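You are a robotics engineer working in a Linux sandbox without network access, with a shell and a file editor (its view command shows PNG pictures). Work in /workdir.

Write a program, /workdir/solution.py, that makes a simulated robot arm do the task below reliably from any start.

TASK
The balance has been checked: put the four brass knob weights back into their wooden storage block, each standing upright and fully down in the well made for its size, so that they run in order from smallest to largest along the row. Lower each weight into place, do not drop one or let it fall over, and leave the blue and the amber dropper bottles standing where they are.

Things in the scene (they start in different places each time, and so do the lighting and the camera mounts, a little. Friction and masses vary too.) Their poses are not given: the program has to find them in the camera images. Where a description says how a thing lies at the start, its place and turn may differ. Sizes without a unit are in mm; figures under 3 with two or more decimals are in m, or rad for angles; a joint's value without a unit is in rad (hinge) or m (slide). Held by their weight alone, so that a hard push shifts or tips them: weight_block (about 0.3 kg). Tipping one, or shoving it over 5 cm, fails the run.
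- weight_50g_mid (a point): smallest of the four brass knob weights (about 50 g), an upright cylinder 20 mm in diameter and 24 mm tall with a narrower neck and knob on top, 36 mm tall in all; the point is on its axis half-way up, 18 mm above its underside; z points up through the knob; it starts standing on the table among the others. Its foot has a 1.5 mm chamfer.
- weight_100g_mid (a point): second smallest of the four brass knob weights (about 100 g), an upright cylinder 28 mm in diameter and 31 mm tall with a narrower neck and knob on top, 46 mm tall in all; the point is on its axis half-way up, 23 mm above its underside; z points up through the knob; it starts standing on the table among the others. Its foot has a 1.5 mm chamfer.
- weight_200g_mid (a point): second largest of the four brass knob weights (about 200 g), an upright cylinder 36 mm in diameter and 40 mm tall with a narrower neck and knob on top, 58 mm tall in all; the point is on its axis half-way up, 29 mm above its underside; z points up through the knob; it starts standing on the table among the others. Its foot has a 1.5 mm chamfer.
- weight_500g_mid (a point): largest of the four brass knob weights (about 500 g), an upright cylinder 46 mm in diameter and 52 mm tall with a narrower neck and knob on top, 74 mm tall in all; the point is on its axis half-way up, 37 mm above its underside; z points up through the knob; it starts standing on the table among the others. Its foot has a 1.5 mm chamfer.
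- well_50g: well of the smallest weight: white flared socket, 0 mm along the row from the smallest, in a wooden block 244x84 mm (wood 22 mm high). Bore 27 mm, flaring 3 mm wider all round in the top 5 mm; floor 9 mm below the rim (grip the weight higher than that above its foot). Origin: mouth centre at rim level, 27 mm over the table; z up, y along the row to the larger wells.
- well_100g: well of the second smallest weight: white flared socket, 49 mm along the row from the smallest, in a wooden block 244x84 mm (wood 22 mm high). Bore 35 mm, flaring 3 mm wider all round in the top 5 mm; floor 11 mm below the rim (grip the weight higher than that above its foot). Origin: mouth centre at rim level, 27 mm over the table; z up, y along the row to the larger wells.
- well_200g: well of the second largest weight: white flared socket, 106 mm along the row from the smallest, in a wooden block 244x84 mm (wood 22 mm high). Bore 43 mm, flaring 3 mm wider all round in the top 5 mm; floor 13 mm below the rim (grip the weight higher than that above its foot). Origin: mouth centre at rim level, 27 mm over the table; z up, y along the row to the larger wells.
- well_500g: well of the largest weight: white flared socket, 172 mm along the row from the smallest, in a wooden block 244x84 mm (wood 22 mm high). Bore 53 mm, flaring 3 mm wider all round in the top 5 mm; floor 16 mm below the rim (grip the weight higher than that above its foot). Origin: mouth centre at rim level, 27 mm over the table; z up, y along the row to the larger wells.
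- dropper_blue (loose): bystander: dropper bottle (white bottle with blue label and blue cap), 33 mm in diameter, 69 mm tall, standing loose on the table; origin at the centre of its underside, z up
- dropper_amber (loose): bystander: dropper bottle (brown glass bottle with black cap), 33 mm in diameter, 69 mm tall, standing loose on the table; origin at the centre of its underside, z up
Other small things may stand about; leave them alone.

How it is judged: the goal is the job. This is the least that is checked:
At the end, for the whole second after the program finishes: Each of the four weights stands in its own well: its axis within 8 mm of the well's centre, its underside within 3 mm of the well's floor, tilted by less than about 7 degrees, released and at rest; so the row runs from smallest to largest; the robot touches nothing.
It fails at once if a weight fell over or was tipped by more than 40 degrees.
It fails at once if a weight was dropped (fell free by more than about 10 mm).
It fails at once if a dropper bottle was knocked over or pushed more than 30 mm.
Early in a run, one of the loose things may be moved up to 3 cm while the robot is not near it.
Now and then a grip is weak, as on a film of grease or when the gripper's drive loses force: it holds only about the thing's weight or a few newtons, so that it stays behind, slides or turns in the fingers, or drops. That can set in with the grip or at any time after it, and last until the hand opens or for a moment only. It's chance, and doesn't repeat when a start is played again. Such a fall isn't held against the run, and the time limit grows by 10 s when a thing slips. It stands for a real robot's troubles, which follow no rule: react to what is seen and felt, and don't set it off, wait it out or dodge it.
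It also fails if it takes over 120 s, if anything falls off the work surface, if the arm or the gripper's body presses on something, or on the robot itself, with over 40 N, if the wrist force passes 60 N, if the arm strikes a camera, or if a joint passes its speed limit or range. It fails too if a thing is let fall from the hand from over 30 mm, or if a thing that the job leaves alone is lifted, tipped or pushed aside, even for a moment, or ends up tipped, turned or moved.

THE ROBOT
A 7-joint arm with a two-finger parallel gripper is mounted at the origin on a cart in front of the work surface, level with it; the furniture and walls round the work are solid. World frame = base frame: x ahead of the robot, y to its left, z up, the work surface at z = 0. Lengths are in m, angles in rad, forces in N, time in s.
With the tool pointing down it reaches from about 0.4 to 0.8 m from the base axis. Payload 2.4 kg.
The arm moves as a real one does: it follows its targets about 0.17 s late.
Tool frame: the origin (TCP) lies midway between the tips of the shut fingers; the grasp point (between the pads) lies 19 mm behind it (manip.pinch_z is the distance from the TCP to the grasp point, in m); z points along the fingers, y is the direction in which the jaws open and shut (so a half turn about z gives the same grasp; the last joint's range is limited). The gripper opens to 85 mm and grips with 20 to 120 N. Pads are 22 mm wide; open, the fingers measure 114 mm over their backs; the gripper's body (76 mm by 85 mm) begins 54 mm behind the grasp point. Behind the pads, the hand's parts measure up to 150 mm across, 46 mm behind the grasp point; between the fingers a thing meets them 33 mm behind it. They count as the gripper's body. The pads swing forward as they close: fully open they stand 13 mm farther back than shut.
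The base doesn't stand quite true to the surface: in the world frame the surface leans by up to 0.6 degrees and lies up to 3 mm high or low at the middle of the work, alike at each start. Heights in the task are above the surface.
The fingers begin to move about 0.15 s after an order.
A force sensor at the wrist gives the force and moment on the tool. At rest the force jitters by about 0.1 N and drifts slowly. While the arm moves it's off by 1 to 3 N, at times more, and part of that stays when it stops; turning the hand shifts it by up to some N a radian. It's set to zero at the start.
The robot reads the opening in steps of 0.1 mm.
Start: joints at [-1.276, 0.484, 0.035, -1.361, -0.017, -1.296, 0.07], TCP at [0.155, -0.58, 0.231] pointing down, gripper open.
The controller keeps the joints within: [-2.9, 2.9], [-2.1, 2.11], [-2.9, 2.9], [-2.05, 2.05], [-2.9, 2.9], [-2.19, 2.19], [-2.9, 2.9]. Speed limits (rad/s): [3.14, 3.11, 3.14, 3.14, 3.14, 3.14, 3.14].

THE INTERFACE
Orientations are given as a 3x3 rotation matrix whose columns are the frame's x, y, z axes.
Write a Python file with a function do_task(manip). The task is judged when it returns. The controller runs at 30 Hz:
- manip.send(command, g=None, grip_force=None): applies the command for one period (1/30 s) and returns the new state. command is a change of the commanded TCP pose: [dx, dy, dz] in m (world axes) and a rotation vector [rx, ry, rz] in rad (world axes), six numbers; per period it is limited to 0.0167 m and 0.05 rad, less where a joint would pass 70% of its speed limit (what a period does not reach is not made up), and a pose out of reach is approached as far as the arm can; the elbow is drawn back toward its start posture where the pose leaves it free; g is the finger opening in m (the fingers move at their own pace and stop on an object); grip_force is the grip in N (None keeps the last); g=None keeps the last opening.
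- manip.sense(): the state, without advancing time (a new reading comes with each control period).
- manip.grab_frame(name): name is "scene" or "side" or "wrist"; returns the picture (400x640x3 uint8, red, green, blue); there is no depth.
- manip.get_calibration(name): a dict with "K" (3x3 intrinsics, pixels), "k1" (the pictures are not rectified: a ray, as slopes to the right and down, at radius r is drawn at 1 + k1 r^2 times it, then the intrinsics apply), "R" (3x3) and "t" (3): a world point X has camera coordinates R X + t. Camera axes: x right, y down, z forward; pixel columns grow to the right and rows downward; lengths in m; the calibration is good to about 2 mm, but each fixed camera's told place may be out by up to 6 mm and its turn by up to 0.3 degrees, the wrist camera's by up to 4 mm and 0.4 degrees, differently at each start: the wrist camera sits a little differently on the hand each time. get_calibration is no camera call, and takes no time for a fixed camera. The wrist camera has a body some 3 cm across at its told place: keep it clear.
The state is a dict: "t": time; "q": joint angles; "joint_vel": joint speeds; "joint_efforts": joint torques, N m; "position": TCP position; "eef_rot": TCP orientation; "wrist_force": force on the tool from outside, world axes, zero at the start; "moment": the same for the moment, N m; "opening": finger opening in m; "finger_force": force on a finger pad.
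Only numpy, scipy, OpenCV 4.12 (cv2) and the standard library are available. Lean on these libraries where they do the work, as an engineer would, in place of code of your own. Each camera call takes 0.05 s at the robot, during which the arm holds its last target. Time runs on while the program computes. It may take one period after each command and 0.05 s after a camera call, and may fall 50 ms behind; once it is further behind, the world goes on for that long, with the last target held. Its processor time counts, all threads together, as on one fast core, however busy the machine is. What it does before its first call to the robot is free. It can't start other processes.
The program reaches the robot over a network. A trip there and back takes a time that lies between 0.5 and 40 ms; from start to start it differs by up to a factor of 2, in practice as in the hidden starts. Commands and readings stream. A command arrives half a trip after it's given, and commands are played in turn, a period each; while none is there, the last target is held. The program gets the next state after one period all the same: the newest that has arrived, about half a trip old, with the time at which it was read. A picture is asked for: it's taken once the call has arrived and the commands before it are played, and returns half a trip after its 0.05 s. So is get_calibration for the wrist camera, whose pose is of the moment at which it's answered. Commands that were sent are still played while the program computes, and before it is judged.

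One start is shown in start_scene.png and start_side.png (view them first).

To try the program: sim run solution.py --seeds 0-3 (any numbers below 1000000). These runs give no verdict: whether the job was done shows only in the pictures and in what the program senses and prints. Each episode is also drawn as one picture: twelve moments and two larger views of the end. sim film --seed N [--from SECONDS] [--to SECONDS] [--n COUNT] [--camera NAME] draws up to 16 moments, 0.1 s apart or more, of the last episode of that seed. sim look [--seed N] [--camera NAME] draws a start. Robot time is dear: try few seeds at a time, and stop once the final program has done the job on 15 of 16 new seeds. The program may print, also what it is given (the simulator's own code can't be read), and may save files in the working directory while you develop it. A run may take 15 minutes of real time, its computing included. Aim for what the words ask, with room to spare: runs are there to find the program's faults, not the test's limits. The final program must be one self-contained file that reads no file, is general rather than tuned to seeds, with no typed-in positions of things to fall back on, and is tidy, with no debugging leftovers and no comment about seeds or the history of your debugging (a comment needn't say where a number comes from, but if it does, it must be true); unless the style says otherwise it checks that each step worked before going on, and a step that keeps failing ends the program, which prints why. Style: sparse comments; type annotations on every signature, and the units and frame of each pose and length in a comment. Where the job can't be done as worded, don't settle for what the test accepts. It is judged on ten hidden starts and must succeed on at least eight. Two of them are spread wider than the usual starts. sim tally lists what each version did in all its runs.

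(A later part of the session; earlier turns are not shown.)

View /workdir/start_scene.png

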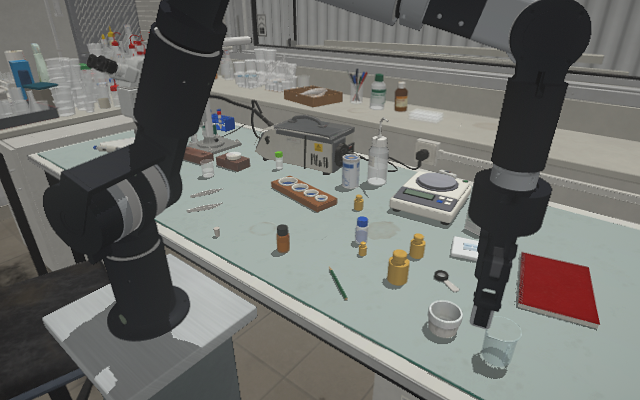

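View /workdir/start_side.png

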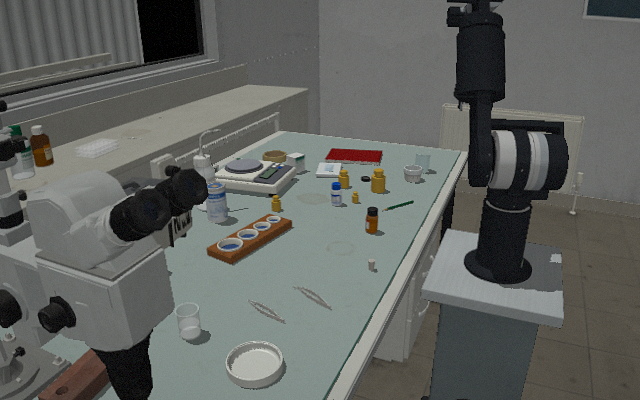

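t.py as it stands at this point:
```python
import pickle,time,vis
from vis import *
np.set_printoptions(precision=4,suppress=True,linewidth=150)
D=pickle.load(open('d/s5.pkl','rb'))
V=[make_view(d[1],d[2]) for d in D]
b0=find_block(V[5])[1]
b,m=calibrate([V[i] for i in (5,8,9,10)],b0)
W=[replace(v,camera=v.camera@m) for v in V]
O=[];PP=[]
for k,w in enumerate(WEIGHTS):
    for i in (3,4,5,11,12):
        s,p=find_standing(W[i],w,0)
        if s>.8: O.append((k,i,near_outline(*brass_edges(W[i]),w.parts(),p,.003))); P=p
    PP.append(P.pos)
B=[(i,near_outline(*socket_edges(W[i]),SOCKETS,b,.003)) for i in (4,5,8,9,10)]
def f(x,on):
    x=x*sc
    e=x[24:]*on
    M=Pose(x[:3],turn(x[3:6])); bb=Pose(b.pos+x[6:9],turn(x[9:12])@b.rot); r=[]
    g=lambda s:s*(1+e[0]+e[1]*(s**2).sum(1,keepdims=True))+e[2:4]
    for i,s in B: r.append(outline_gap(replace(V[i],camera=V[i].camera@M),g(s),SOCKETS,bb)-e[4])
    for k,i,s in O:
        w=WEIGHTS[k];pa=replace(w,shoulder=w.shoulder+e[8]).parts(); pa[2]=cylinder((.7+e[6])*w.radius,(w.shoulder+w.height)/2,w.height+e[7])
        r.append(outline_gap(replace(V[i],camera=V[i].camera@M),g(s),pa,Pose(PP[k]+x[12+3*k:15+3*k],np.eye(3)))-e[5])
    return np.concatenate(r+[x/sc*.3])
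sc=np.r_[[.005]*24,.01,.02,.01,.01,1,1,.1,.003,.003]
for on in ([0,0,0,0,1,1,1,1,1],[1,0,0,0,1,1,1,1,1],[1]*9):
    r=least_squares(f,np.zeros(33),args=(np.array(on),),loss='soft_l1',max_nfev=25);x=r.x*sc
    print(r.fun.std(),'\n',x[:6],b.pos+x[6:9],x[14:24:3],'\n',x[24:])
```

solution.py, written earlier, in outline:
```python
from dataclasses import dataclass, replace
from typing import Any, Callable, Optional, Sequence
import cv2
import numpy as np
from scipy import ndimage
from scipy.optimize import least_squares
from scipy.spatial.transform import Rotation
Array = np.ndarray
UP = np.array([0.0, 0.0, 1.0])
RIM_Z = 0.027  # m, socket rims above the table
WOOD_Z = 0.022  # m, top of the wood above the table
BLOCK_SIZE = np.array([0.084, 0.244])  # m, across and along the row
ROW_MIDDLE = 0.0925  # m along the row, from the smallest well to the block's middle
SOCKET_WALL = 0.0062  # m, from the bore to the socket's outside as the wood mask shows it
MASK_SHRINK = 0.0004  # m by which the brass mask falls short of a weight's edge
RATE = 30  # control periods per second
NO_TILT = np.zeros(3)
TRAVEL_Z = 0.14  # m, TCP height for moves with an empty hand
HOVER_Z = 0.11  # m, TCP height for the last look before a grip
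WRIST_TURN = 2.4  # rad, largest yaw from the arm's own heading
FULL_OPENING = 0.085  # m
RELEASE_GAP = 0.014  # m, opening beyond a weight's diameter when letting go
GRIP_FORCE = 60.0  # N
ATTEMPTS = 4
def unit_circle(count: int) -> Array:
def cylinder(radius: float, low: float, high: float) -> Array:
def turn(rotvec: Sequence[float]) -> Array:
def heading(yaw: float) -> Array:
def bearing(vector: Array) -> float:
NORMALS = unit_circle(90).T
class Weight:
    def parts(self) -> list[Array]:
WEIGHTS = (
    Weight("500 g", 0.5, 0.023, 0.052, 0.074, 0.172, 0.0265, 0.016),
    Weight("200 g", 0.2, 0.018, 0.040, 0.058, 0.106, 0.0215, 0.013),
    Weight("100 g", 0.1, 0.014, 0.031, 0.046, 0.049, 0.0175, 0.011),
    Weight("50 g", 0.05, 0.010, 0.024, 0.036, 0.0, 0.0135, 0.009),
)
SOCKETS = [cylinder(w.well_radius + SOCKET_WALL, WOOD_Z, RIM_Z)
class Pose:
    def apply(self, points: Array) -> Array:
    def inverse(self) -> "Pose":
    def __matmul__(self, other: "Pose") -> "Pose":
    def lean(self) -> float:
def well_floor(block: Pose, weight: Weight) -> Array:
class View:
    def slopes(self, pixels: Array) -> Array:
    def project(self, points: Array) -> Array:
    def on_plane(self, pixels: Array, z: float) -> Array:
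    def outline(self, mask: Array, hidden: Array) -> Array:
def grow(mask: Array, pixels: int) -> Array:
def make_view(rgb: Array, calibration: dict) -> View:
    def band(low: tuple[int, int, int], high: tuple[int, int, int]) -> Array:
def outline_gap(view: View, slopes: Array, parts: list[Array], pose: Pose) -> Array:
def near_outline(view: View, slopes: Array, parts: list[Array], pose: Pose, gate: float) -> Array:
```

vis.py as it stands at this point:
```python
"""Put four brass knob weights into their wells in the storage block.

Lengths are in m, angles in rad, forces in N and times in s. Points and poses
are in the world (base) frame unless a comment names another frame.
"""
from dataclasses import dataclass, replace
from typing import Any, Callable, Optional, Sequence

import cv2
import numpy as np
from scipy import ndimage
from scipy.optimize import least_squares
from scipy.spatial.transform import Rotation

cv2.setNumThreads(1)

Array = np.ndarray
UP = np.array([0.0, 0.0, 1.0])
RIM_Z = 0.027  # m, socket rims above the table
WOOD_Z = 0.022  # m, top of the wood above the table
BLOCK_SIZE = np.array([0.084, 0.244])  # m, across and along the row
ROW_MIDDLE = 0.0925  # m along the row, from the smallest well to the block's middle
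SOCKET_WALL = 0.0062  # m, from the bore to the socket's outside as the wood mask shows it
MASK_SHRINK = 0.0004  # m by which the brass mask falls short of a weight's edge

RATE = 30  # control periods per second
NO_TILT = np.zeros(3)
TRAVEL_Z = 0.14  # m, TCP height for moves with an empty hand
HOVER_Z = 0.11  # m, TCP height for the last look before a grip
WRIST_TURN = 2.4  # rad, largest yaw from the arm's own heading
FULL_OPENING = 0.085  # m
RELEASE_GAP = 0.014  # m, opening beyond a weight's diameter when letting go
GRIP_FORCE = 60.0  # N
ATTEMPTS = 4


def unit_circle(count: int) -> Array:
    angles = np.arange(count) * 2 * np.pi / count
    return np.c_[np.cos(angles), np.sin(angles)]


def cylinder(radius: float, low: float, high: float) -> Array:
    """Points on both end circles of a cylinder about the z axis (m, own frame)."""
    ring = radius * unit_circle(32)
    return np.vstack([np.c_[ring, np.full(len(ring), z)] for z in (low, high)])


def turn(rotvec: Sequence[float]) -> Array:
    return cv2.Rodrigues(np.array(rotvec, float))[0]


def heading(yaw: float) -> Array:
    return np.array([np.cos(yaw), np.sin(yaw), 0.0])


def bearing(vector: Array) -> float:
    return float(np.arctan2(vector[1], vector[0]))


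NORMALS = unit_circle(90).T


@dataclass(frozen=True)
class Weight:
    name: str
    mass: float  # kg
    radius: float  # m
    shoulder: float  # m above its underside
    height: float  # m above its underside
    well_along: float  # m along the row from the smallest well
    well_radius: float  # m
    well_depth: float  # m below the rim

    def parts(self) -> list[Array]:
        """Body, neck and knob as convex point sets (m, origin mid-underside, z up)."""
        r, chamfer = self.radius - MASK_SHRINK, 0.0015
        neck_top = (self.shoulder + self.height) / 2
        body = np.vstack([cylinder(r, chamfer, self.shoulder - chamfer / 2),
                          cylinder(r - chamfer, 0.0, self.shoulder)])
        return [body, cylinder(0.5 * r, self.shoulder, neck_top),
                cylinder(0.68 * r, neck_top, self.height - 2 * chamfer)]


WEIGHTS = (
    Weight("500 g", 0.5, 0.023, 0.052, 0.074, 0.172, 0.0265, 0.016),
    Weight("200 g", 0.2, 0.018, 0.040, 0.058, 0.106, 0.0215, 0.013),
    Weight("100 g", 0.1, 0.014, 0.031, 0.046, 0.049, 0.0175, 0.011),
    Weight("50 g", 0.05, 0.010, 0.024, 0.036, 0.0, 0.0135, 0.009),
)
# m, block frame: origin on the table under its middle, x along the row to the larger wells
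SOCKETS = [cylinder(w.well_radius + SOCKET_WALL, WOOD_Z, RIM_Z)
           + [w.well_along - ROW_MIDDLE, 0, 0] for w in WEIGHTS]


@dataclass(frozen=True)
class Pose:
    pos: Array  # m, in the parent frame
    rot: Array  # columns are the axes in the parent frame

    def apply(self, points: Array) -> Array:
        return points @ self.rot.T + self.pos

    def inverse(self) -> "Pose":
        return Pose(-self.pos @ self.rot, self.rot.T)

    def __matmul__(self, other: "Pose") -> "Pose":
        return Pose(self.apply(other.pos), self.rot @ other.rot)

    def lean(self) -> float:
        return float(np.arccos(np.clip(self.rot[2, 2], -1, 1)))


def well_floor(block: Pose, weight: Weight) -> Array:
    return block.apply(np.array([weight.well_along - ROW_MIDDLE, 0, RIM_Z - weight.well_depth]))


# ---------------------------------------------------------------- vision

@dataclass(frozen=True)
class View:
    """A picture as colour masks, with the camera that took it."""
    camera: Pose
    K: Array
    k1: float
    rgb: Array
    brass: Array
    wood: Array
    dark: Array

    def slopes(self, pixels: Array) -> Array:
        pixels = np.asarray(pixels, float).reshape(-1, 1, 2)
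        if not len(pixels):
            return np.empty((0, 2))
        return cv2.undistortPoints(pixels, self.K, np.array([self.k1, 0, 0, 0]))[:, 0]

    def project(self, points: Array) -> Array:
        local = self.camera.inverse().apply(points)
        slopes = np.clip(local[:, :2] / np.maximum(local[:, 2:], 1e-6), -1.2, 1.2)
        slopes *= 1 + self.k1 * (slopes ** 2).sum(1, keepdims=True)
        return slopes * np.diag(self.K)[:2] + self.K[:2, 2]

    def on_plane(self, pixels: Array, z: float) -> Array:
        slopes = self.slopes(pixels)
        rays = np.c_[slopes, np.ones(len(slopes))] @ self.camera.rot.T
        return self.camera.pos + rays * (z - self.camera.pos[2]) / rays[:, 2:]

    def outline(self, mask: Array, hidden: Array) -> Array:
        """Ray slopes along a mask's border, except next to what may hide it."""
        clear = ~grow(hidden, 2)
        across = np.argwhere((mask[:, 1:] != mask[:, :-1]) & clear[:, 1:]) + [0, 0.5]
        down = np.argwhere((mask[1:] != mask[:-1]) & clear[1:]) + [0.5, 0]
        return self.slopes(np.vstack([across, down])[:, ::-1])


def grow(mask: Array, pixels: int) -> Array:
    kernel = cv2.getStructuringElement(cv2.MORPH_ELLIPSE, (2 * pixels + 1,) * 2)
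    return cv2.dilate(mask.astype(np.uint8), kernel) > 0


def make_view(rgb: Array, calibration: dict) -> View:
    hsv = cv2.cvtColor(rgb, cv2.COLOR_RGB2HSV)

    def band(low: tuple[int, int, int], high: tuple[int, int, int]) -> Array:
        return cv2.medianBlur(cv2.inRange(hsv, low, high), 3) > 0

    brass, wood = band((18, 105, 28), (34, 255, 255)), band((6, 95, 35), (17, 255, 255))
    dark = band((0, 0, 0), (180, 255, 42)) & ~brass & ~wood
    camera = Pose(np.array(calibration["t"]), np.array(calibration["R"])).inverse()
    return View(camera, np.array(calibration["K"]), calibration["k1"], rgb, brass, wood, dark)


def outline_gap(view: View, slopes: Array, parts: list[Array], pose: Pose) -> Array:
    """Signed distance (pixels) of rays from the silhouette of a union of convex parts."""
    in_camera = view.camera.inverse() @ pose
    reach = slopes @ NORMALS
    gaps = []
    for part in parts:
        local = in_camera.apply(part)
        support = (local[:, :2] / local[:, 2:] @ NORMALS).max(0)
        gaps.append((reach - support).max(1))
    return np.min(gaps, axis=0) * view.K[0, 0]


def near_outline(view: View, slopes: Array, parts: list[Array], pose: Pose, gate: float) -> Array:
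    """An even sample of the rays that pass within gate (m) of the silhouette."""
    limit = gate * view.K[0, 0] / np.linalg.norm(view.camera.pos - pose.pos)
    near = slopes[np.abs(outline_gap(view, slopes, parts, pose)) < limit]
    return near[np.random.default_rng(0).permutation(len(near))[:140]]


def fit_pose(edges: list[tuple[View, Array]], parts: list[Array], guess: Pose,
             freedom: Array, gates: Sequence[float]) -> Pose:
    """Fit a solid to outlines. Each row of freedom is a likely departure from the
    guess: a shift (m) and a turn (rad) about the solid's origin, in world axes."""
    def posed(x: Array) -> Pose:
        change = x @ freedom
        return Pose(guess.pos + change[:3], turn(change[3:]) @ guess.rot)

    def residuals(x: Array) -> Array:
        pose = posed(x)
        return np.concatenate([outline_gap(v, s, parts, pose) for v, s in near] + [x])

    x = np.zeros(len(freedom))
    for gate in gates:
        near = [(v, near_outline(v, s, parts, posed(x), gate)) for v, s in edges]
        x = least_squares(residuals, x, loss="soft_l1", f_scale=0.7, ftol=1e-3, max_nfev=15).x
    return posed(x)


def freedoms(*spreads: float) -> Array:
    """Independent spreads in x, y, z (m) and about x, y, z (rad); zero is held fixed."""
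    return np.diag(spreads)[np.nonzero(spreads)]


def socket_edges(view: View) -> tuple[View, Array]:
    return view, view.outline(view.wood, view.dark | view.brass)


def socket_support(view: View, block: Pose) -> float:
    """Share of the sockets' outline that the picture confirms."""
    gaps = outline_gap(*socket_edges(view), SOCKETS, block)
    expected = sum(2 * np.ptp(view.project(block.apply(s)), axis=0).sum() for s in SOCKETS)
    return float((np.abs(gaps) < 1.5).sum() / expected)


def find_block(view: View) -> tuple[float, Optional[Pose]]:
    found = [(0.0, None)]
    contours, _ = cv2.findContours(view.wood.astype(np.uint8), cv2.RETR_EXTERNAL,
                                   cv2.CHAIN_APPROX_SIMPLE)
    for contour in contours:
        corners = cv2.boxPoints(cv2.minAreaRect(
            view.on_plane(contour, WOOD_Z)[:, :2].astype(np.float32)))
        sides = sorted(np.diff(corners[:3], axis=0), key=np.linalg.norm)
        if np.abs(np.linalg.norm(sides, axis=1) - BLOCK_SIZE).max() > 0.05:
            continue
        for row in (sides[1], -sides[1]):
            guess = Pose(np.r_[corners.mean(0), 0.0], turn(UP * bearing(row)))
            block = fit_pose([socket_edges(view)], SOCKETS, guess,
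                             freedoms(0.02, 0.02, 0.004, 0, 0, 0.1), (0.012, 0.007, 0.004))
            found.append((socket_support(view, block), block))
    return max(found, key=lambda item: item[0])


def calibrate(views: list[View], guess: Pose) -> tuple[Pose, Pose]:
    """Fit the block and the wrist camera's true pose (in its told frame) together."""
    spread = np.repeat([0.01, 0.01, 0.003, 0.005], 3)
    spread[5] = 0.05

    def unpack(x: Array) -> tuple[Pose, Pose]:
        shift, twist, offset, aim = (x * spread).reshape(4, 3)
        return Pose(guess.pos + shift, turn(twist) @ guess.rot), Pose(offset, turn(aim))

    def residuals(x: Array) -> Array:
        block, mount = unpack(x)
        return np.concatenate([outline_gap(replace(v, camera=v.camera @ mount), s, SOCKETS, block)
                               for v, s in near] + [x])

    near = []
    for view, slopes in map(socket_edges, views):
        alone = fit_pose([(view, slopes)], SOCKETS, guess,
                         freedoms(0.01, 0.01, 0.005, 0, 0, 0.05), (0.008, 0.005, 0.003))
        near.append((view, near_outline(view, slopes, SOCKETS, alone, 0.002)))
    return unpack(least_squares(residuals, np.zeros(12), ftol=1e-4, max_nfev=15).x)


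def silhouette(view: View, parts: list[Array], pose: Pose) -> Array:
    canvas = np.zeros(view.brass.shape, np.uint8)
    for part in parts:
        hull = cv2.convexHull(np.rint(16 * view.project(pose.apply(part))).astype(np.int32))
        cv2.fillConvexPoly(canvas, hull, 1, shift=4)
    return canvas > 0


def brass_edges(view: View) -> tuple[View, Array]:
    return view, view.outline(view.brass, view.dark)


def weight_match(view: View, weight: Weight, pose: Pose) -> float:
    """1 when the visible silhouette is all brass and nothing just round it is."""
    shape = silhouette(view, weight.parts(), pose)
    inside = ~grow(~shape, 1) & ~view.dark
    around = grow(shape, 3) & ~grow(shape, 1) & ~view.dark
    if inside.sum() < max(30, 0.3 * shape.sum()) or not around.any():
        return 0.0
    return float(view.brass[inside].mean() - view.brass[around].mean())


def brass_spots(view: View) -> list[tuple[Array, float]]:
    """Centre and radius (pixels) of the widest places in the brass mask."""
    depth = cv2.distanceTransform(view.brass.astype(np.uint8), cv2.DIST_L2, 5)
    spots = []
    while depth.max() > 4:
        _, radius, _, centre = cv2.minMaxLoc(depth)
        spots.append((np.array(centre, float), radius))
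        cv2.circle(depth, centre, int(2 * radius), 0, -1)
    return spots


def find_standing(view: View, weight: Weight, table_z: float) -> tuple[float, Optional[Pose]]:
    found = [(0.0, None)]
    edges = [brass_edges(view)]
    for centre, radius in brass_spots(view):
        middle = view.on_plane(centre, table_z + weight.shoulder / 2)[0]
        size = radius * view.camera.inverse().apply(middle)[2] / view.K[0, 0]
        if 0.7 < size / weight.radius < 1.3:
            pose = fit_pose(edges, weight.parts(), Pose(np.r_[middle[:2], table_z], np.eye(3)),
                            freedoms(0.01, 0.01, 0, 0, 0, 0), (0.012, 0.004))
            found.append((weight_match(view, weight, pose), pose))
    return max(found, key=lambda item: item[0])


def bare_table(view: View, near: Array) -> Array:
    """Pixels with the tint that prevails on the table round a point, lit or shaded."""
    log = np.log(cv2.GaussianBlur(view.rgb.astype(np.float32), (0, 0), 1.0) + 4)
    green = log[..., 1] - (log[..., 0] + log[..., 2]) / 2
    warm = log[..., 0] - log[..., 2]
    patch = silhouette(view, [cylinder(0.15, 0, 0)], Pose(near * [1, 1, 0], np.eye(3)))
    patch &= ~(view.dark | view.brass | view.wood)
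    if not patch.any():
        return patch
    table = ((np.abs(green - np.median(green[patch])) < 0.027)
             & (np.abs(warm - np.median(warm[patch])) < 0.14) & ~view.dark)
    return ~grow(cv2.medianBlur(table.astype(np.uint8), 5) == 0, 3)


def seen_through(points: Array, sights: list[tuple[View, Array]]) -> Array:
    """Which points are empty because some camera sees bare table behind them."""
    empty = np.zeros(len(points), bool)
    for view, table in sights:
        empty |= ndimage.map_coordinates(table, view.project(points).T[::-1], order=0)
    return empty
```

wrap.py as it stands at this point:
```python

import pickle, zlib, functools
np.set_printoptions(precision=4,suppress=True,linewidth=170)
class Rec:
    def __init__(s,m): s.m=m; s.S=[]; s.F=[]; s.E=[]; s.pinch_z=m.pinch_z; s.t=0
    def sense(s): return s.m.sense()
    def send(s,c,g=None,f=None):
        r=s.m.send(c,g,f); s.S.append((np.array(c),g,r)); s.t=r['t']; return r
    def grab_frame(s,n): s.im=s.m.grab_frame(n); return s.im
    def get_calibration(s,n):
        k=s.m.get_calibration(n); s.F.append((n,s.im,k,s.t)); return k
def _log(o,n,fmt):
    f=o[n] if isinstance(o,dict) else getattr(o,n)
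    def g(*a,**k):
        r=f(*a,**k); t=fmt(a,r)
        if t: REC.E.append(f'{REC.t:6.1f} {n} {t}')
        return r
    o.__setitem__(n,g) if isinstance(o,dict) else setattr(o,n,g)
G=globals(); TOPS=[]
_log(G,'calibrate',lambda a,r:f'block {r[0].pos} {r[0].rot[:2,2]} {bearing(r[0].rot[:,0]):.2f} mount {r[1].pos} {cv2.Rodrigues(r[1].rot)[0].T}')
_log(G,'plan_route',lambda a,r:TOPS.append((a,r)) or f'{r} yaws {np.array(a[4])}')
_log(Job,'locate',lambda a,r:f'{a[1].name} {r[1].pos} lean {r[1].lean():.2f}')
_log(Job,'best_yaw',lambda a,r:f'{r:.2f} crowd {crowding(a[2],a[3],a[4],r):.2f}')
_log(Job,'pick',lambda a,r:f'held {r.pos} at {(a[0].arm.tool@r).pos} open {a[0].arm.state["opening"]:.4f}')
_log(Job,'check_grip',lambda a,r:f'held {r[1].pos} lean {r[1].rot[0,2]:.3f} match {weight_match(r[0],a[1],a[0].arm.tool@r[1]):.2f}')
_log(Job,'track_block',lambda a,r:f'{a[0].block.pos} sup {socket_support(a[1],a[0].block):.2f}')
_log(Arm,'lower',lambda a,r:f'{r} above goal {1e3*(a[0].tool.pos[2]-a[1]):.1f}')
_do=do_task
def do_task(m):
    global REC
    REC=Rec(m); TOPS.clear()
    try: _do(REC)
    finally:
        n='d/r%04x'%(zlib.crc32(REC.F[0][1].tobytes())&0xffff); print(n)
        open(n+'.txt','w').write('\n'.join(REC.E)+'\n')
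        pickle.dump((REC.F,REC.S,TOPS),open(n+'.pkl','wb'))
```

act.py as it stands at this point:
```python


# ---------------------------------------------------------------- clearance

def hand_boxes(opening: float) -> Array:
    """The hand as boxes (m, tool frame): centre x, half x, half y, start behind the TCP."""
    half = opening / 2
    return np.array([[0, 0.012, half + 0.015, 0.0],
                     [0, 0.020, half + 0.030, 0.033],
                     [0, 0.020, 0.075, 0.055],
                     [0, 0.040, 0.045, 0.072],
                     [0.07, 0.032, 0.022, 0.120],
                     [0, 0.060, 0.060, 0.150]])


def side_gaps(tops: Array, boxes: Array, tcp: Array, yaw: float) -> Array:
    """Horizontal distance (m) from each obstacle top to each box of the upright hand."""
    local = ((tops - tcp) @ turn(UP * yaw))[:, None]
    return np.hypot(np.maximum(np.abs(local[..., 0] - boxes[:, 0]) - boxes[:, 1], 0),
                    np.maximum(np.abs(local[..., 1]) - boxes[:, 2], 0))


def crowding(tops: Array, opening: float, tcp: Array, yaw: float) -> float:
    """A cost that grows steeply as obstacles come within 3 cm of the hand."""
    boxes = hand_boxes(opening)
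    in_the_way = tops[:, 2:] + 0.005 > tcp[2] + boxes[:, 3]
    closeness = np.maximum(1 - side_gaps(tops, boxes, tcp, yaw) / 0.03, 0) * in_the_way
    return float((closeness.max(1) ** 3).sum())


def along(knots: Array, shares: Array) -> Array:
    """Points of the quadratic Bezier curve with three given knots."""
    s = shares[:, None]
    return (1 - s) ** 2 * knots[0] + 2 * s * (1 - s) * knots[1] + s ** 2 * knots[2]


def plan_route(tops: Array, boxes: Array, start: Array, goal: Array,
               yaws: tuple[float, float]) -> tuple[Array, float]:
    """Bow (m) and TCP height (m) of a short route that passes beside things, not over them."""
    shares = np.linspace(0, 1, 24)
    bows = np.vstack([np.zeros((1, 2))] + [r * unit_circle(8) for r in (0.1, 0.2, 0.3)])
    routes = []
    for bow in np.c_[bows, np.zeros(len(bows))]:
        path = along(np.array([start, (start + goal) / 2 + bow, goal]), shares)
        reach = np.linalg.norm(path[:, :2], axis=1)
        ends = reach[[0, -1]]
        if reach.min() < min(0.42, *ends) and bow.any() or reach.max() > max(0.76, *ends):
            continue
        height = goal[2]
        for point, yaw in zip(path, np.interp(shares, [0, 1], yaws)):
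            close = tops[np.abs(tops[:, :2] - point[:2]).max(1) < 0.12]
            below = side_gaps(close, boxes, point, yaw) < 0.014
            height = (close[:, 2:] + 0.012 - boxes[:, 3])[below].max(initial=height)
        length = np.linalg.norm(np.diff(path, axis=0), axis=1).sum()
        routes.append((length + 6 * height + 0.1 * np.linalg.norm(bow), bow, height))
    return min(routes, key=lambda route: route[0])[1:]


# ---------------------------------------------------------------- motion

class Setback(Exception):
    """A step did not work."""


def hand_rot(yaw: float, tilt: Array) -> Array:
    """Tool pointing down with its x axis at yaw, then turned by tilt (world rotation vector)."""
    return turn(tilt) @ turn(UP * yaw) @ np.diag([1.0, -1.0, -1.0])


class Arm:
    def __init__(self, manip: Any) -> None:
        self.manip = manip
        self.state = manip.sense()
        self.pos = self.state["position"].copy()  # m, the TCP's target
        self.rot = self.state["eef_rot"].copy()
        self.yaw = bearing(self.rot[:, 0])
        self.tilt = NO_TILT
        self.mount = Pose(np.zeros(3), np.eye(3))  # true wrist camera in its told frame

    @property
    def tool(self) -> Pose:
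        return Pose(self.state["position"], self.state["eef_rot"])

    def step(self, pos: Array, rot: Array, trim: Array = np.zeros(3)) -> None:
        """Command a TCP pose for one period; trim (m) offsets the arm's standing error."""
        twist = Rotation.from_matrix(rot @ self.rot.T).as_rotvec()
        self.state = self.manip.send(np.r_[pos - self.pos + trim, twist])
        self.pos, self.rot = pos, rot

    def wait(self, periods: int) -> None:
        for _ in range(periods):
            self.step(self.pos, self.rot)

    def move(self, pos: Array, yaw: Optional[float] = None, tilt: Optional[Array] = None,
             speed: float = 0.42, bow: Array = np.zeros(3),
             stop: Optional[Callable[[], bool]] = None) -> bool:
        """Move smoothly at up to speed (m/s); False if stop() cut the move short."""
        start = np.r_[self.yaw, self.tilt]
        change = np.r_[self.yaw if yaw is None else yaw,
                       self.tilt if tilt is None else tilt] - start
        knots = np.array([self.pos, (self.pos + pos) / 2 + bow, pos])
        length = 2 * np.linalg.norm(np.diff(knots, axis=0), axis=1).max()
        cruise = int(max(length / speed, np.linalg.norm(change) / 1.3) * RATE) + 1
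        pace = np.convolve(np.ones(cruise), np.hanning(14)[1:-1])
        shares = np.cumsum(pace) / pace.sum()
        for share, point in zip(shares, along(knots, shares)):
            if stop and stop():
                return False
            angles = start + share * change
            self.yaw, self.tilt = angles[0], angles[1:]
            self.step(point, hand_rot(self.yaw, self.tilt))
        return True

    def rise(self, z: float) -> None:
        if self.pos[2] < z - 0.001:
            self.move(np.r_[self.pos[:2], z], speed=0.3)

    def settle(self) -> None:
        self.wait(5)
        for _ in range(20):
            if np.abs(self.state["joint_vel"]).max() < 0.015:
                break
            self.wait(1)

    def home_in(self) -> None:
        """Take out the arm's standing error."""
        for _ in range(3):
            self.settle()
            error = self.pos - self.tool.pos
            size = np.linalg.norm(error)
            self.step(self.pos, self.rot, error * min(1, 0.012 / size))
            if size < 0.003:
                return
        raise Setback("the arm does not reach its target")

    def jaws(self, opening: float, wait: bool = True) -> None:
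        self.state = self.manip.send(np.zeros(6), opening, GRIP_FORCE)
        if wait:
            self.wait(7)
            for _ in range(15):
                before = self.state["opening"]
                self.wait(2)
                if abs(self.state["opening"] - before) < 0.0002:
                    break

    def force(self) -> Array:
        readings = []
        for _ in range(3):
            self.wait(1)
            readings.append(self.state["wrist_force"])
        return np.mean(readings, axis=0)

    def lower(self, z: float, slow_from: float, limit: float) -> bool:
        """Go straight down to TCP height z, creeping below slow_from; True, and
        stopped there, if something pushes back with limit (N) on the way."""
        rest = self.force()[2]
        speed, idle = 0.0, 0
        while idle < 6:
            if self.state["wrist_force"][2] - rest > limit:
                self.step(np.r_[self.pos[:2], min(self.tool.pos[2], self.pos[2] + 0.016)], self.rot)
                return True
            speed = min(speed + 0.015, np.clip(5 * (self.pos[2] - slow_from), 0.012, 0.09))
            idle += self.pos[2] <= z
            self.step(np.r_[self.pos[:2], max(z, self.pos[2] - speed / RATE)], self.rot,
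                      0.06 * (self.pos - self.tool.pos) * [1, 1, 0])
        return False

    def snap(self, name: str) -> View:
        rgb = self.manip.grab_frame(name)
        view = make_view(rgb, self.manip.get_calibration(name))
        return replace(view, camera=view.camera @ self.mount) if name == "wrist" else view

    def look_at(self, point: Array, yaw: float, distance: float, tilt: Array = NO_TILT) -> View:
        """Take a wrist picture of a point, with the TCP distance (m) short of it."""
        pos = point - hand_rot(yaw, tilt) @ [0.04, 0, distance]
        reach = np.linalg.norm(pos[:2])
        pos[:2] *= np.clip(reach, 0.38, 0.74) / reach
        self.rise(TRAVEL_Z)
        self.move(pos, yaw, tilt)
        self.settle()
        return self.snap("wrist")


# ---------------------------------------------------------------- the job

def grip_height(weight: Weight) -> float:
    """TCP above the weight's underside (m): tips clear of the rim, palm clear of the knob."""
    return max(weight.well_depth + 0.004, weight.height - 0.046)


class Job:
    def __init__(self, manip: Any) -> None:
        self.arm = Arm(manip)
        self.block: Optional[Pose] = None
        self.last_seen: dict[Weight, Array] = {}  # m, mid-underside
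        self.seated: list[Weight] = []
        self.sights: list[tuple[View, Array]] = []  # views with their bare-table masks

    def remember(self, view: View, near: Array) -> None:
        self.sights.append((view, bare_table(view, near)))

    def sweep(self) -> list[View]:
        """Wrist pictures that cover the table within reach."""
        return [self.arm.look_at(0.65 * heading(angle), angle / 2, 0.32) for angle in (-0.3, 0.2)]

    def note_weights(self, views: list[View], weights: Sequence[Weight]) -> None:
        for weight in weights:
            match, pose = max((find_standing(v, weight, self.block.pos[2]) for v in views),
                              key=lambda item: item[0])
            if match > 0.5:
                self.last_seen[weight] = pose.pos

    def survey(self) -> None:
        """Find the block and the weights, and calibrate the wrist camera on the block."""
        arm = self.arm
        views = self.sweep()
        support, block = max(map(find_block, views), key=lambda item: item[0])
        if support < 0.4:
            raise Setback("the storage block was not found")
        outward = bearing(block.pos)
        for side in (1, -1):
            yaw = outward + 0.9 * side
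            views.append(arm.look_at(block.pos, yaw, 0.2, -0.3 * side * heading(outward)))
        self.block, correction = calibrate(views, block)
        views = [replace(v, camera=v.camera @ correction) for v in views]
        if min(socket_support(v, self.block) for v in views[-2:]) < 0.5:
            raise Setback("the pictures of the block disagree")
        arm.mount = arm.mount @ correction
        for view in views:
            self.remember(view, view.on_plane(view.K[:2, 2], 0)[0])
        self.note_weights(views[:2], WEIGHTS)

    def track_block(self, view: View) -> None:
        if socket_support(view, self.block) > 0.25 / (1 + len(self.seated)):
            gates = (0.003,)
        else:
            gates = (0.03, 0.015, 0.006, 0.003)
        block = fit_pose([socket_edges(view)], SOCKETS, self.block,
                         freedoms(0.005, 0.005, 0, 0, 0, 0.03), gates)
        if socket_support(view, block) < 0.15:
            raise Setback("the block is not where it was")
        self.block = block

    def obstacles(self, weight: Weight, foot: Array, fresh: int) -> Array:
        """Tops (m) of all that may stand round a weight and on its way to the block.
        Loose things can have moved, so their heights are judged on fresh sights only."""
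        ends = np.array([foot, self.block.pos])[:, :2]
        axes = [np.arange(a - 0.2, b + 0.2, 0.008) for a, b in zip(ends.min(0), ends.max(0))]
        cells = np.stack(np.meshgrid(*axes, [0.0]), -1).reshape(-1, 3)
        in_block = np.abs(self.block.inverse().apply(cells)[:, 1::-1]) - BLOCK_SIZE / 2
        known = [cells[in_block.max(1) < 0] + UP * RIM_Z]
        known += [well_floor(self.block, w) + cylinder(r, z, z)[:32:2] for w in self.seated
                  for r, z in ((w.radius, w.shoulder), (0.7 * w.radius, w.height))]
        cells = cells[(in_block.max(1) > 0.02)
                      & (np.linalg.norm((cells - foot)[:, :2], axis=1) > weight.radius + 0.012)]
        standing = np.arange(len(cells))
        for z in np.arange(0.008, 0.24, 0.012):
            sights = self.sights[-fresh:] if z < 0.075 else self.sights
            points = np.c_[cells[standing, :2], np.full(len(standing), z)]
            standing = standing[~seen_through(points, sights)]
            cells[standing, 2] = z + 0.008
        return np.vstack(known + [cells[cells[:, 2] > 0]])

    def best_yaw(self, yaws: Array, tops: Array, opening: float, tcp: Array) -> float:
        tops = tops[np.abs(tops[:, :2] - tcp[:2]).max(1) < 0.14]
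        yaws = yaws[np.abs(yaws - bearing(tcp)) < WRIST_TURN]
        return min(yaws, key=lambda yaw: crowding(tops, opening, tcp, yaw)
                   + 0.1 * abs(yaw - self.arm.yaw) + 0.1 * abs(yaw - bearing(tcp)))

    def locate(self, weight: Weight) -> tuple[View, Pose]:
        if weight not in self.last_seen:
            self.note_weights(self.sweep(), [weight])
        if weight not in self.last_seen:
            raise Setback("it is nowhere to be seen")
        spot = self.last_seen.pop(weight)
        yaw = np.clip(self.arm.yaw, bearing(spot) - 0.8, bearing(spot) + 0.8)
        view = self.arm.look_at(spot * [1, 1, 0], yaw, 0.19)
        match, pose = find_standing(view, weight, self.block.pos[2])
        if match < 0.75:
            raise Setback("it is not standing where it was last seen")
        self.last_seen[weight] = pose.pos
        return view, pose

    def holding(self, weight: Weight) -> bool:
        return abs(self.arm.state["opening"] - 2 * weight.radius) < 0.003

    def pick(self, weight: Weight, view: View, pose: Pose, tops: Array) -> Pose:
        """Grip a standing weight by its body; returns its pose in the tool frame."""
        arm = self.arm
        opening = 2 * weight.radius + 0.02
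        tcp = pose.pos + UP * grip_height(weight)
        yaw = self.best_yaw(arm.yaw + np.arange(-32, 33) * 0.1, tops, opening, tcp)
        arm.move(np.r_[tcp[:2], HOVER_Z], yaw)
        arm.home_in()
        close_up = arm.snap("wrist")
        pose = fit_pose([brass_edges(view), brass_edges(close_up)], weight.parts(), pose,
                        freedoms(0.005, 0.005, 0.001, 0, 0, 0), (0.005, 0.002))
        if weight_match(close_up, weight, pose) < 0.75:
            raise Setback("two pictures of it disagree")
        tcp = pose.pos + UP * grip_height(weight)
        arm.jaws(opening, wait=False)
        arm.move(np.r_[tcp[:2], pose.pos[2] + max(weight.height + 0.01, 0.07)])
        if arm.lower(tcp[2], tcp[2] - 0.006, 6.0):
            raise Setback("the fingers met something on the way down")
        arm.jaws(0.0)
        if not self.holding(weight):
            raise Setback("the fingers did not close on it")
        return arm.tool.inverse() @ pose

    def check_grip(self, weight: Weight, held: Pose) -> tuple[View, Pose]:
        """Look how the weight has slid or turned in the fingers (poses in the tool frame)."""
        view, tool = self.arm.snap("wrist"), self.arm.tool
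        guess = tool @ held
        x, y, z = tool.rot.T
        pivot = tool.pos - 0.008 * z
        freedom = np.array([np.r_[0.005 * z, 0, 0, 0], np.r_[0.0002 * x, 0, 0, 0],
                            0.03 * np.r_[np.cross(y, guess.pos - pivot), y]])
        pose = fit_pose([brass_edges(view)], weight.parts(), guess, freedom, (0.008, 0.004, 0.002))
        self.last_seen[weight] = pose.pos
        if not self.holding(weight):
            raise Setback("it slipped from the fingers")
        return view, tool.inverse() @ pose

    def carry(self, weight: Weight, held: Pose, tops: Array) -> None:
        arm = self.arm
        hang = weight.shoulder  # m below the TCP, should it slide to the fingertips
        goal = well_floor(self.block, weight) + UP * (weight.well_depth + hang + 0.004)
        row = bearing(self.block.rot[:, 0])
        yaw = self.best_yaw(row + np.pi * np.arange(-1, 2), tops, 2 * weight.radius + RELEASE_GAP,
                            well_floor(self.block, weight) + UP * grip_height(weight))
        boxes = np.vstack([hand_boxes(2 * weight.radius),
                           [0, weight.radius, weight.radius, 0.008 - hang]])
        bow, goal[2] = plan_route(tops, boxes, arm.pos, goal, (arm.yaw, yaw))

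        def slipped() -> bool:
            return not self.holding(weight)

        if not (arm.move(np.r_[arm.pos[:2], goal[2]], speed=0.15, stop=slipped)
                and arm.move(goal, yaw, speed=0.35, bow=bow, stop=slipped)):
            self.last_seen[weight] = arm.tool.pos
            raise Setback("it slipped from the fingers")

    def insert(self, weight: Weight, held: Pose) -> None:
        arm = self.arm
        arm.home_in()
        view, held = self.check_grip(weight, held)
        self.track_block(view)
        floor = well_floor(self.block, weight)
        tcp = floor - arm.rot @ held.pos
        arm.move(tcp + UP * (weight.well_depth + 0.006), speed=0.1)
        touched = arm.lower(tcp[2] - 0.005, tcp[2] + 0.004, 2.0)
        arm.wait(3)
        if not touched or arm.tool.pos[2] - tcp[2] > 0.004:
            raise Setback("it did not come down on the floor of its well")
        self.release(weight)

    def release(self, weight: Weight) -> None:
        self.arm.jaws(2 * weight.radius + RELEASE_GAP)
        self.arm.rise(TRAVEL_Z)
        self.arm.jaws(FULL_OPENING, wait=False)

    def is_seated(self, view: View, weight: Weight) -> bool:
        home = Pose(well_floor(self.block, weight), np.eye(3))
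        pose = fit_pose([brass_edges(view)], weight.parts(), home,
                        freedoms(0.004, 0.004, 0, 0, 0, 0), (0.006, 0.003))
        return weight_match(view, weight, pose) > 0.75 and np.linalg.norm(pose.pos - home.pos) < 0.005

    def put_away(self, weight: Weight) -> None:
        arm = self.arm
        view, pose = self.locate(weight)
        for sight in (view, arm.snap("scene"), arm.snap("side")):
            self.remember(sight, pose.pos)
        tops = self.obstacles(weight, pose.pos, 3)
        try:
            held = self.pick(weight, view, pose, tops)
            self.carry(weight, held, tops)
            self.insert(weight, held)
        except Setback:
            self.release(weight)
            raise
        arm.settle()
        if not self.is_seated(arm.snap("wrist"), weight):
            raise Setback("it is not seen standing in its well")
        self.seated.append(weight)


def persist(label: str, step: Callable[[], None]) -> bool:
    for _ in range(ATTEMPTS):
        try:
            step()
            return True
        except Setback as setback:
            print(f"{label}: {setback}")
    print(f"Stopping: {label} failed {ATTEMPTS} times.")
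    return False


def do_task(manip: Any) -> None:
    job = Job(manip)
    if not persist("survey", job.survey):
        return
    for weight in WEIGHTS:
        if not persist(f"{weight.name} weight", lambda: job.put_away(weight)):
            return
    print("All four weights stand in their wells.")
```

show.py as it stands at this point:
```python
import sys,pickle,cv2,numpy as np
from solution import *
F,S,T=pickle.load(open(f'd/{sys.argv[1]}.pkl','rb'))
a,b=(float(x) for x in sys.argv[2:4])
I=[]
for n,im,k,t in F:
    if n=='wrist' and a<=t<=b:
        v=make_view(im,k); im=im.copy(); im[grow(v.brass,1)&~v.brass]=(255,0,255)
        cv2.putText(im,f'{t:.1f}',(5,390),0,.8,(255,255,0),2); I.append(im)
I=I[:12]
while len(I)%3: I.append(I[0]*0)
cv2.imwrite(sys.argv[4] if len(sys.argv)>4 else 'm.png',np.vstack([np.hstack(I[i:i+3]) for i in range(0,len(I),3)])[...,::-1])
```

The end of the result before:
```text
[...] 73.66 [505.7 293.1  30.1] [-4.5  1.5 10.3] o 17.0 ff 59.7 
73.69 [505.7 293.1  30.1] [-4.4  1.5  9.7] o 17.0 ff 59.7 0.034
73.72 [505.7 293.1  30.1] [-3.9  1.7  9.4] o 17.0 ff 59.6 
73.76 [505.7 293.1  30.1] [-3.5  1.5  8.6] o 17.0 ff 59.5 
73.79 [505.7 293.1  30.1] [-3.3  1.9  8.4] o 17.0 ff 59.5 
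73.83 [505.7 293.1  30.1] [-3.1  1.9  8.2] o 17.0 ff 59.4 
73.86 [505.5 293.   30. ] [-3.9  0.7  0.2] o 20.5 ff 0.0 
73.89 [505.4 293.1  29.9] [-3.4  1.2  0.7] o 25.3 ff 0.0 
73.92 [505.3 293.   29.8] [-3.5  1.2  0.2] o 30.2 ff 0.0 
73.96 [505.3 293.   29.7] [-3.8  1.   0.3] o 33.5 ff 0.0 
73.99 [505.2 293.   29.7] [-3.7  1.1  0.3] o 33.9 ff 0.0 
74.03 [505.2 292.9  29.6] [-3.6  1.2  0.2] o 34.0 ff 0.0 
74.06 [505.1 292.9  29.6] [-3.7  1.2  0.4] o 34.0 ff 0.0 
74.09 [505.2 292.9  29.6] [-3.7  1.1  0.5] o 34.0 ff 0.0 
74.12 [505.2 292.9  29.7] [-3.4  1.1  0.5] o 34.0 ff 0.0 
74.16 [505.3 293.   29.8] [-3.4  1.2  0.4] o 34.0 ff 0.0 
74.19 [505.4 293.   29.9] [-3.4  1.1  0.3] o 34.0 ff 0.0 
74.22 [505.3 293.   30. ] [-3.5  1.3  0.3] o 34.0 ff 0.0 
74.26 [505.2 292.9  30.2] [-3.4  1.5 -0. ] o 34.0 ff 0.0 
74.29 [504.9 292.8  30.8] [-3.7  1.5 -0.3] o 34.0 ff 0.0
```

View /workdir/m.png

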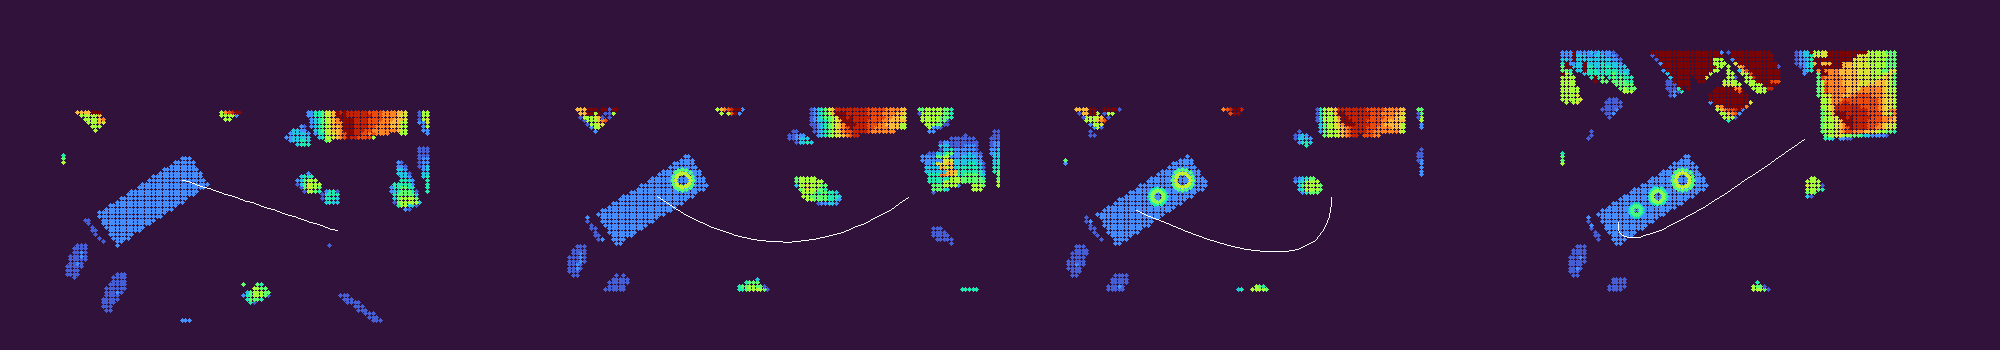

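```bash
cd /workdir; cat > ed.py <<'E'
import re
class Ed:
    def __init__(s,f): s.f=f; s.s=open(f).read()
    def r(s,a,b):
        assert a in s.s,a; s.s=s.s.replace(a,b)
    def span(s,a,b,new):
        i=s.s.index(a); j=s.s.index(b,i+1); s.s=s.s[:i]+new+s.s[j:]
    def w(s): open(s.f,'w').write(s.s)
E
python3 - <<'E'
from ed import Ed
e=Ed('vis.py')
e.r('''@dataclass(frozen=True)
class Weight:''','''@dataclass(frozen=True)
class Shape:
    """Convex point sets (m, own frame): the parts, and what covers them from above."""
    parts: Sequence[Array]
    covers: Sequence[Array] = ()


@dataclass(frozen=True)
class Weight:''')
e.span('    def parts(self)','\n\nWEIGHTS','''    @cached_property
    def shape(self) -> Shape:
        """Body, neck and knob (m; origin in the middle of the underside, z up)."""
        r, chamfer = self.radius - MASK_SHRINK, 0.0015
        neck_top = (self.shoulder + self.height) / 2
        body = np.vstack([cylinder(r, chamfer, self.shoulder - chamfer / 2),
                          cylinder(r - chamfer, 0.0, self.shoulder)])
        return Shape([body, cylinder(0.5 * r, self.shoulder, neck_top),
                      cylinder(0.68 * r, neck_top, self.height - 2 * chamfer)])
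''')
e.r('from typing','from functools import cached_property, partial\nfrom typing')
e.r('''for w in WEIGHTS]
''','''for w in WEIGHTS]
WOOD = np.array([[x * BLOCK_SIZE[0], y * BLOCK_SIZE[1], z]
                 for x in (-0.5, 0.5) for y in (-0.5, 0.5) for z in (0.0, WOOD_Z)])
BLOCK = Shape([WOOD], SOCKETS)
''')
e.r('np.array([0.084, 0.244])  # m, across and along the row','np.array([0.244, 0.084])  # m, along and across the row')
e.r('key=np.linalg.norm)','key=np.linalg.norm, reverse=True)')
e.r('(sides[1], -sides[1])','(sides[0], -sides[0])')
e.span('def make_view','def near_outline','''def colour_masks(rgb: Array, split: Optional[int]) -> dict[str, Array]:
    """Brass is yellower than the hue split, wood redder; with no split both take all warm hues."""
    hsv = cv2.cvtColor(rgb, cv2.COLOR_RGB2HSV)

    def band(low: tuple[int, int, int], high: tuple[int, int, int]) -> Array:
        return cv2.medianBlur(cv2.inRange(hsv, low, high), 3) > 0

    warm = band((4, 100, 28), (36, 255, 255))
    dark = band((0, 0, 0), (180, 255, 42)) & ~warm
    if split is None:
        return {"brass": warm, "wood": warm, "dark": dark}
    yellow = band((split + 1, 100, 28), (36, 255, 255))
    brass = ~grow(~yellow, 1)
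    return {"brass": grow(brass, 1), "wood": warm & ~grow(brass, 1), "dark": dark}


def make_view(rgb: Array, calibration: dict, split: Optional[int]) -> View:
    camera = Pose(np.array(calibration["t"]), np.array(calibration["R"])).inverse()
    return View(camera, np.array(calibration["K"]), calibration["k1"], rgb,
                **colour_masks(rgb, split))


def outline_gap(view: View, slopes: Array, shape: Shape, pose: Pose) -> Array:
    """Signed distance (pixels) of rays from the visible silhouette of a shape."""
    in_camera = view.camera.inverse() @ pose

    def gap(points: Array) -> Array:
        local = in_camera.apply(points)
        flat = local[:, :2] / local[:, 2:]
        hull = flat[cv2.convexHull(flat.astype(np.float32), returnPoints=False)[:, 0]]
        normals = (np.roll(hull, -1, axis=0) - hull)[:, ::-1] * [1, -1]
        normals /= np.linalg.norm(normals, axis=1, keepdims=True)
        return (slopes @ normals.T - (hull * normals).sum(1)).max(1)

    outside = np.min([gap(part) for part in shape.parts], axis=0)
    return np.max([outside] + [-gap(cover) for cover in shape.covers], axis=0) * view.K[0, 0]


''')
e.r('NORMALS = unit_circle(90).T\n\n\n','')
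e.r('parts: list[Array]','shape: Shape'); e.r(', parts, ',', shape, '); e.r('weight.parts()','weight.shape'); e.r('for part in parts:','for part in shape.parts:')
e.r('[cylinder(0.15, 0, 0)]','Shape([cylinder(0.15, 0, 0)])')
e.span('def socket_edges','def find_block','''def wood_edges(view: View) -> tuple[View, Array]:
    return view, view.outline(view.wood, view.dark | view.brass & ~view.wood)


def block_match(view: View, block: Pose) -> float:
    """Overlap (0 to 1) of the wood in the picture with the wood that should be visible."""
    whole = silhouette(view, BLOCK, block)
    expected = whole & ~silhouette(view, Shape(SOCKETS), block)
    judged = grow(whole, 8) & ~(view.dark | view.brass & ~view.wood)
    return float((expected & view.wood)[judged].sum()
                 / max((expected | view.wood)[judged].sum(), 2000))


''')
e.r('fit_pose([socket_edges(view)], SOCKETS, guess','fit_pose([wood_edges(view)], BLOCK, guess')
e.r('(0.012, 0.007, 0.004))','(0.02, 0.008, 0.004))')
e.r('socket_support','block_match')
e.r('''    spread[5] = 0.05
''','''    spread[5] = 0.05
    sockets = Shape(SOCKETS)
''')
e.r('s, SOCKETS, block)','s, sockets, block)')
e.span('    for view, slopes in map(socket','    return unpack','''    for view, slopes in map(wood_edges, views):
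        alone = fit_pose([(view, slopes)], BLOCK, guess,
                         freedoms(0.01, 0.01, 0.005, 0, 0, 0.05), (0.015, 0.006, 0.003))
        if block_match(view, alone) > 0.8:
            near.append((view, near_outline(view, slopes, sockets, alone, 0.002)))
''')
e.span('def weight_match','def brass_spots','''def weight_match(view: View, weight: Weight, pose: Pose, alone: bool = True) -> float:
    """1 when the silhouette is all brass and, if it is alone, nothing just round it is."""
    shape = silhouette(view, weight.shape, pose)
    inside, around = ~grow(~shape, 1), grow(shape, 3) & ~grow(shape, 1)
    if inside.sum() < 30 or not around.any():
        return 0.0
    return float(view.brass[inside].mean() - alone * view.brass[around].mean())


''')
e.r('(0.012, 0.004))\n            found.append((weight_match(view, weight, pose), pose))','''(0.012, 0.004))
            pixels = view.project(pose.apply(np.vstack(weight.shape.parts)))
            in_frame = ((pixels > 0) & (pixels < view.brass.shape[::-1])).all(1).mean()
            found.append((weight_match(view, weight, pose) * in_frame, pose))''')
e.w()

e=Ed('act.py')
e.r('''in its told frame

''','''in its told frame
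        self.hue_split: Optional[int] = None

''')
e.r('self.manip.get_calibration(name))','self.manip.get_calibration(name), self.hue_split)')
e.r('np.linspace(0, 1, 24)','np.linspace(0, 1, 32)'); e.r('a - 0.2, b + 0.2,','a - 0.25, b + 0.25,'); e.r('[:, 1::-1]','[:, :2]')
e.span('    def survey','    def obstacles','''    def learn_colours(self, views: list[View]) -> int:
        """The hue halfway between the wood's and the brass's in this light."""
        wood, brass = [], []
        for view in views:
            hue = cv2.cvtColor(view.rgb, cv2.COLOR_RGB2HSV)[..., 0]
            wood.extend(hue[silhouette(view, BLOCK, self.block) & view.wood])
            for weight, foot in self.last_seen.items():
                brass.extend(hue[silhouette(view, weight.shape, Pose(foot, np.eye(3))) & view.brass])
        if not brass:
            raise Setback("no weight was found")
        return int((np.percentile(wood, 70) + np.percentile(brass, 20) - 0.5) / 2)

    def survey(self) -> None:
        """Find the block and the weights, and calibrate the wrist camera on the block."""
        arm = self.arm
        arm.hue_split = None
        views = self.sweep()
        match, self.block = max(map(find_block, views), key=lambda item: item[0])
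        if match < 0.7:
            raise Setback("the storage block was not found")
        self.note_weights(views, WEIGHTS)
        arm.hue_split = self.learn_colours(views)
        outward = bearing(self.block.pos)
        for side in (1, -1):
            tilt = -0.3 * side * heading(outward)
            views.append(arm.look_at(self.block.pos, outward + 0.9 * side, 0.2, tilt))
        self.block, correction = calibrate(views, self.block)
        views = [replace(v, camera=v.camera @ correction) for v in views]
        if sorted(block_match(v, self.block) for v in views)[1] < 0.8:
            raise Setback("the pictures of the block disagree")
        arm.mount = arm.mount @ correction
        for view in views:
            self.remember(view, view.on_plane(view.K[:2, 2], 0)[0])

    def track_block(self, view: View) -> bool:
        """Follow the block, should it have shifted; False if the picture cannot tell."""
        edges = [wood_edges(view)]
        for shift in np.vstack([np.zeros((1, 2)), 0.02 * unit_circle(6)]):
            guess = Pose(self.block.pos + np.r_[shift, 0], self.block.rot)
            block = fit_pose(edges, BLOCK, guess, freedoms(0.005, 0.005, 0, 0, 0, 0.01),
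                             (0.02, 0.006, 0.002) if shift.any() else (0.005, 0.002))
            if block_match(view, block) > 0.85:
                self.block = block
                return True
        return False

''')
e.r('return abs(self.arm.state["opening"] - 2 * weight.radius) < 0.003','return 1.5 * weight.radius < self.arm.state["opening"] < 2 * weight.radius + 0.003')
e.r('weight.parts()','weight.shape')
e.r('weight_match(view, weight, pose) > 0.75 and','weight_match(view, weight, pose, alone=False) > 0.9 and')
e.r('0.012, 0.09))','0.01, 0.09))')
e.r('lambda: job.put_away(weight)','partial(job.put_away, weight)')
e.w()
e=Ed('wrap.py'); e.r('socket_support','block_match'); e.r("_do=do_task","_log(Job,'learn_colours',lambda a,r:f'{r} {[(w.name,p[:2]) for w,p in a[0].last_seen.items()]}')\n_do=do_task"); e.w()
e=Ed('show.py'); e.r('make_view(im,k)',"make_view(im,k,int(open(f'd/{sys.argv[1]}.txt').read().split()[2]))"); e.w()
E
sh mk.sh; cat > t.py <<'E'
import pickle,time,sys
from solution import *
import solution
np.set_printoptions(precision=4,suppress=True,linewidth=150)
for n in sys.argv[1:]:
    F,S,T=pickle.load(open(f'd/{n}.pkl','rb'))
    class M:
        def sense(s): return S[0][2]
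    j=Job(M()); it=iter(F)
    def la(*a):
        f=next(it); return make_view(f[1],f[2],j.arm.hue_split)
    j.arm.look_at=la; t=time.time(); j.survey(); print(time.time()-t,j.arm.hue_split,j.block.pos,j.arm.mount.pos,list(j.last_seen.values()))
    for f in F[:2]:
        v=make_view(f[1],f[2],None); print([round(find_standing(v,w,0)[0],2) for w in WEIGHTS],np.bincount(cv2.cvtColor(f[1],cv2.COLOR_RGB2HSV)[...,0][v.wood])[8:26])
    b=j.block
    for f in F:
        if f[0]=='wrist':
            v=make_view(f[1],f[2],j.arm.hue_split); v=replace(v,camera=v.camera@j.arm.mount); j.block=b
            m=block_match(v,b)
            if m>.3: print(round(f[3],1),round(m,2),j.track_block(v),(j.block.pos-b.pos)*1e3,bearing((b.inverse()@j.block).rot[:,0]).__round__(4))
E
OMP_NUM_THREADS=1 python3 t.py rbe03 rf9a0
```

```text
2.9237706661224365 16 [ 0.5565  0.216  -0.0024] [ 0.0008 -0.0041  0.0011] [array([ 0.4801, -0.1962, -0.0098]), array([ 0.5586, -0.3579, -0.0098]), array([ 0.5471, -0.2111, -0.0098]), array([ 0.6866, -0.1178, -0.0098])]
[np.float64(1.0), np.float64(1.0), np.float64(1.0), np.float64(1.0)] [  11   14   41   77  138  927 3066  583  357  201  282 1599  654   93   16    1    0    0]
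[np.float64(1.0), np.float64(0.57), np.float64(0.74), np.float64(1.0)] [   2    1    5   12   44 1008 3953  611  156  143  403 1145  695  161   42    9    3    0]
2.6 0.85 True [-0.2773  0.3181  0.    ] -0.01
4.6 0.88 True [0.0323 0.2668 0.    ] -0.0009
6.9 0.89 True [ 0.0657 -0.1171  0.    ] 0.0011
9.7 0.89 True [0.1987 0.279  0.    ] -0.0037
12.1 0.87 True [0.532  2.5889 0.    ] 0.0001
18.9 0.84 True [-1.0427 -0.3702  0.    ] 0.0078
22.5 0.9 True [-0.2769 -0.3381  0.    ] 0.0009
32.6 0.83 False [0. 0. 0.] 0.0
36.2 0.89 True [-0.2626 -0.1685  0.    ] 0.0004
47.5 0.84 False [0. 0. 0.] 0.0
51.2 0.9 True [-0.2429 -0.14    0.    ] -0.0005
53.3 0.86 True [1.4189 1.5633 0.    ] -0.0293
62.4 0.94 True [-0.9703 -0.81    0.    ] 0.0122
71.8 0.82 False [0. 0. 0.] 0.0
75.1 0.91 True [0.3651 0.1975 0.    ] -0.0006
2.7861385345458984 14 [ 0.6069  0.1305 -0.0005] [ 0.0036 -0.0013  0.0009] [array([ 0.6272, -0.2175, -0.0034]), array([ 0.7044, -0.0399, -0.0034]), array([ 0.366 , -0.0545, -0.0034]), array([ 0.4316, -0.2239, -0.0034])]
[np.float64(1.0), np.float64(0.67), np.float64(0.7), np.float64(0.78)] [   2   23   58  763 3596 1336  155  284  533 1738  384    5]
[0.0, np.float64(0.52), np.float64(0.6), np.float64(0.69)] [   1    5  288 3268 2388  131    3   24  252 1288  302   18]
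2.6 0.85 False [0. 0. 0.] 0.0
4.6 0.86 True [-0.1315  0.2063  0.    ] 0.0007
6.9 0.9 True [ 0.0594 -0.0505  0.    ] -0.0022
9.7 0.79 False [0. 0. 0.] 0.0
11.5 0.85 False [0. 0. 0.] 0.0
13.6 0.86 True [0.2088 0.2836 0.    ] 0.0005
15.6 0.85 False [0. 0. 0.] 0.0
17.7 0.86 True [0.0116 0.0015 0.    ] 0.0027
19.7 0.85 False [0. 0. 0.] 0.0
21.8 0.86 True [-0.0855 -0.031   0.    ] -0.0001
23.8 0.85 False [0. 0. 0.] 0.0
25.8 0.86 True [-0.0041  0.2638  0.    ] 0.0013
```

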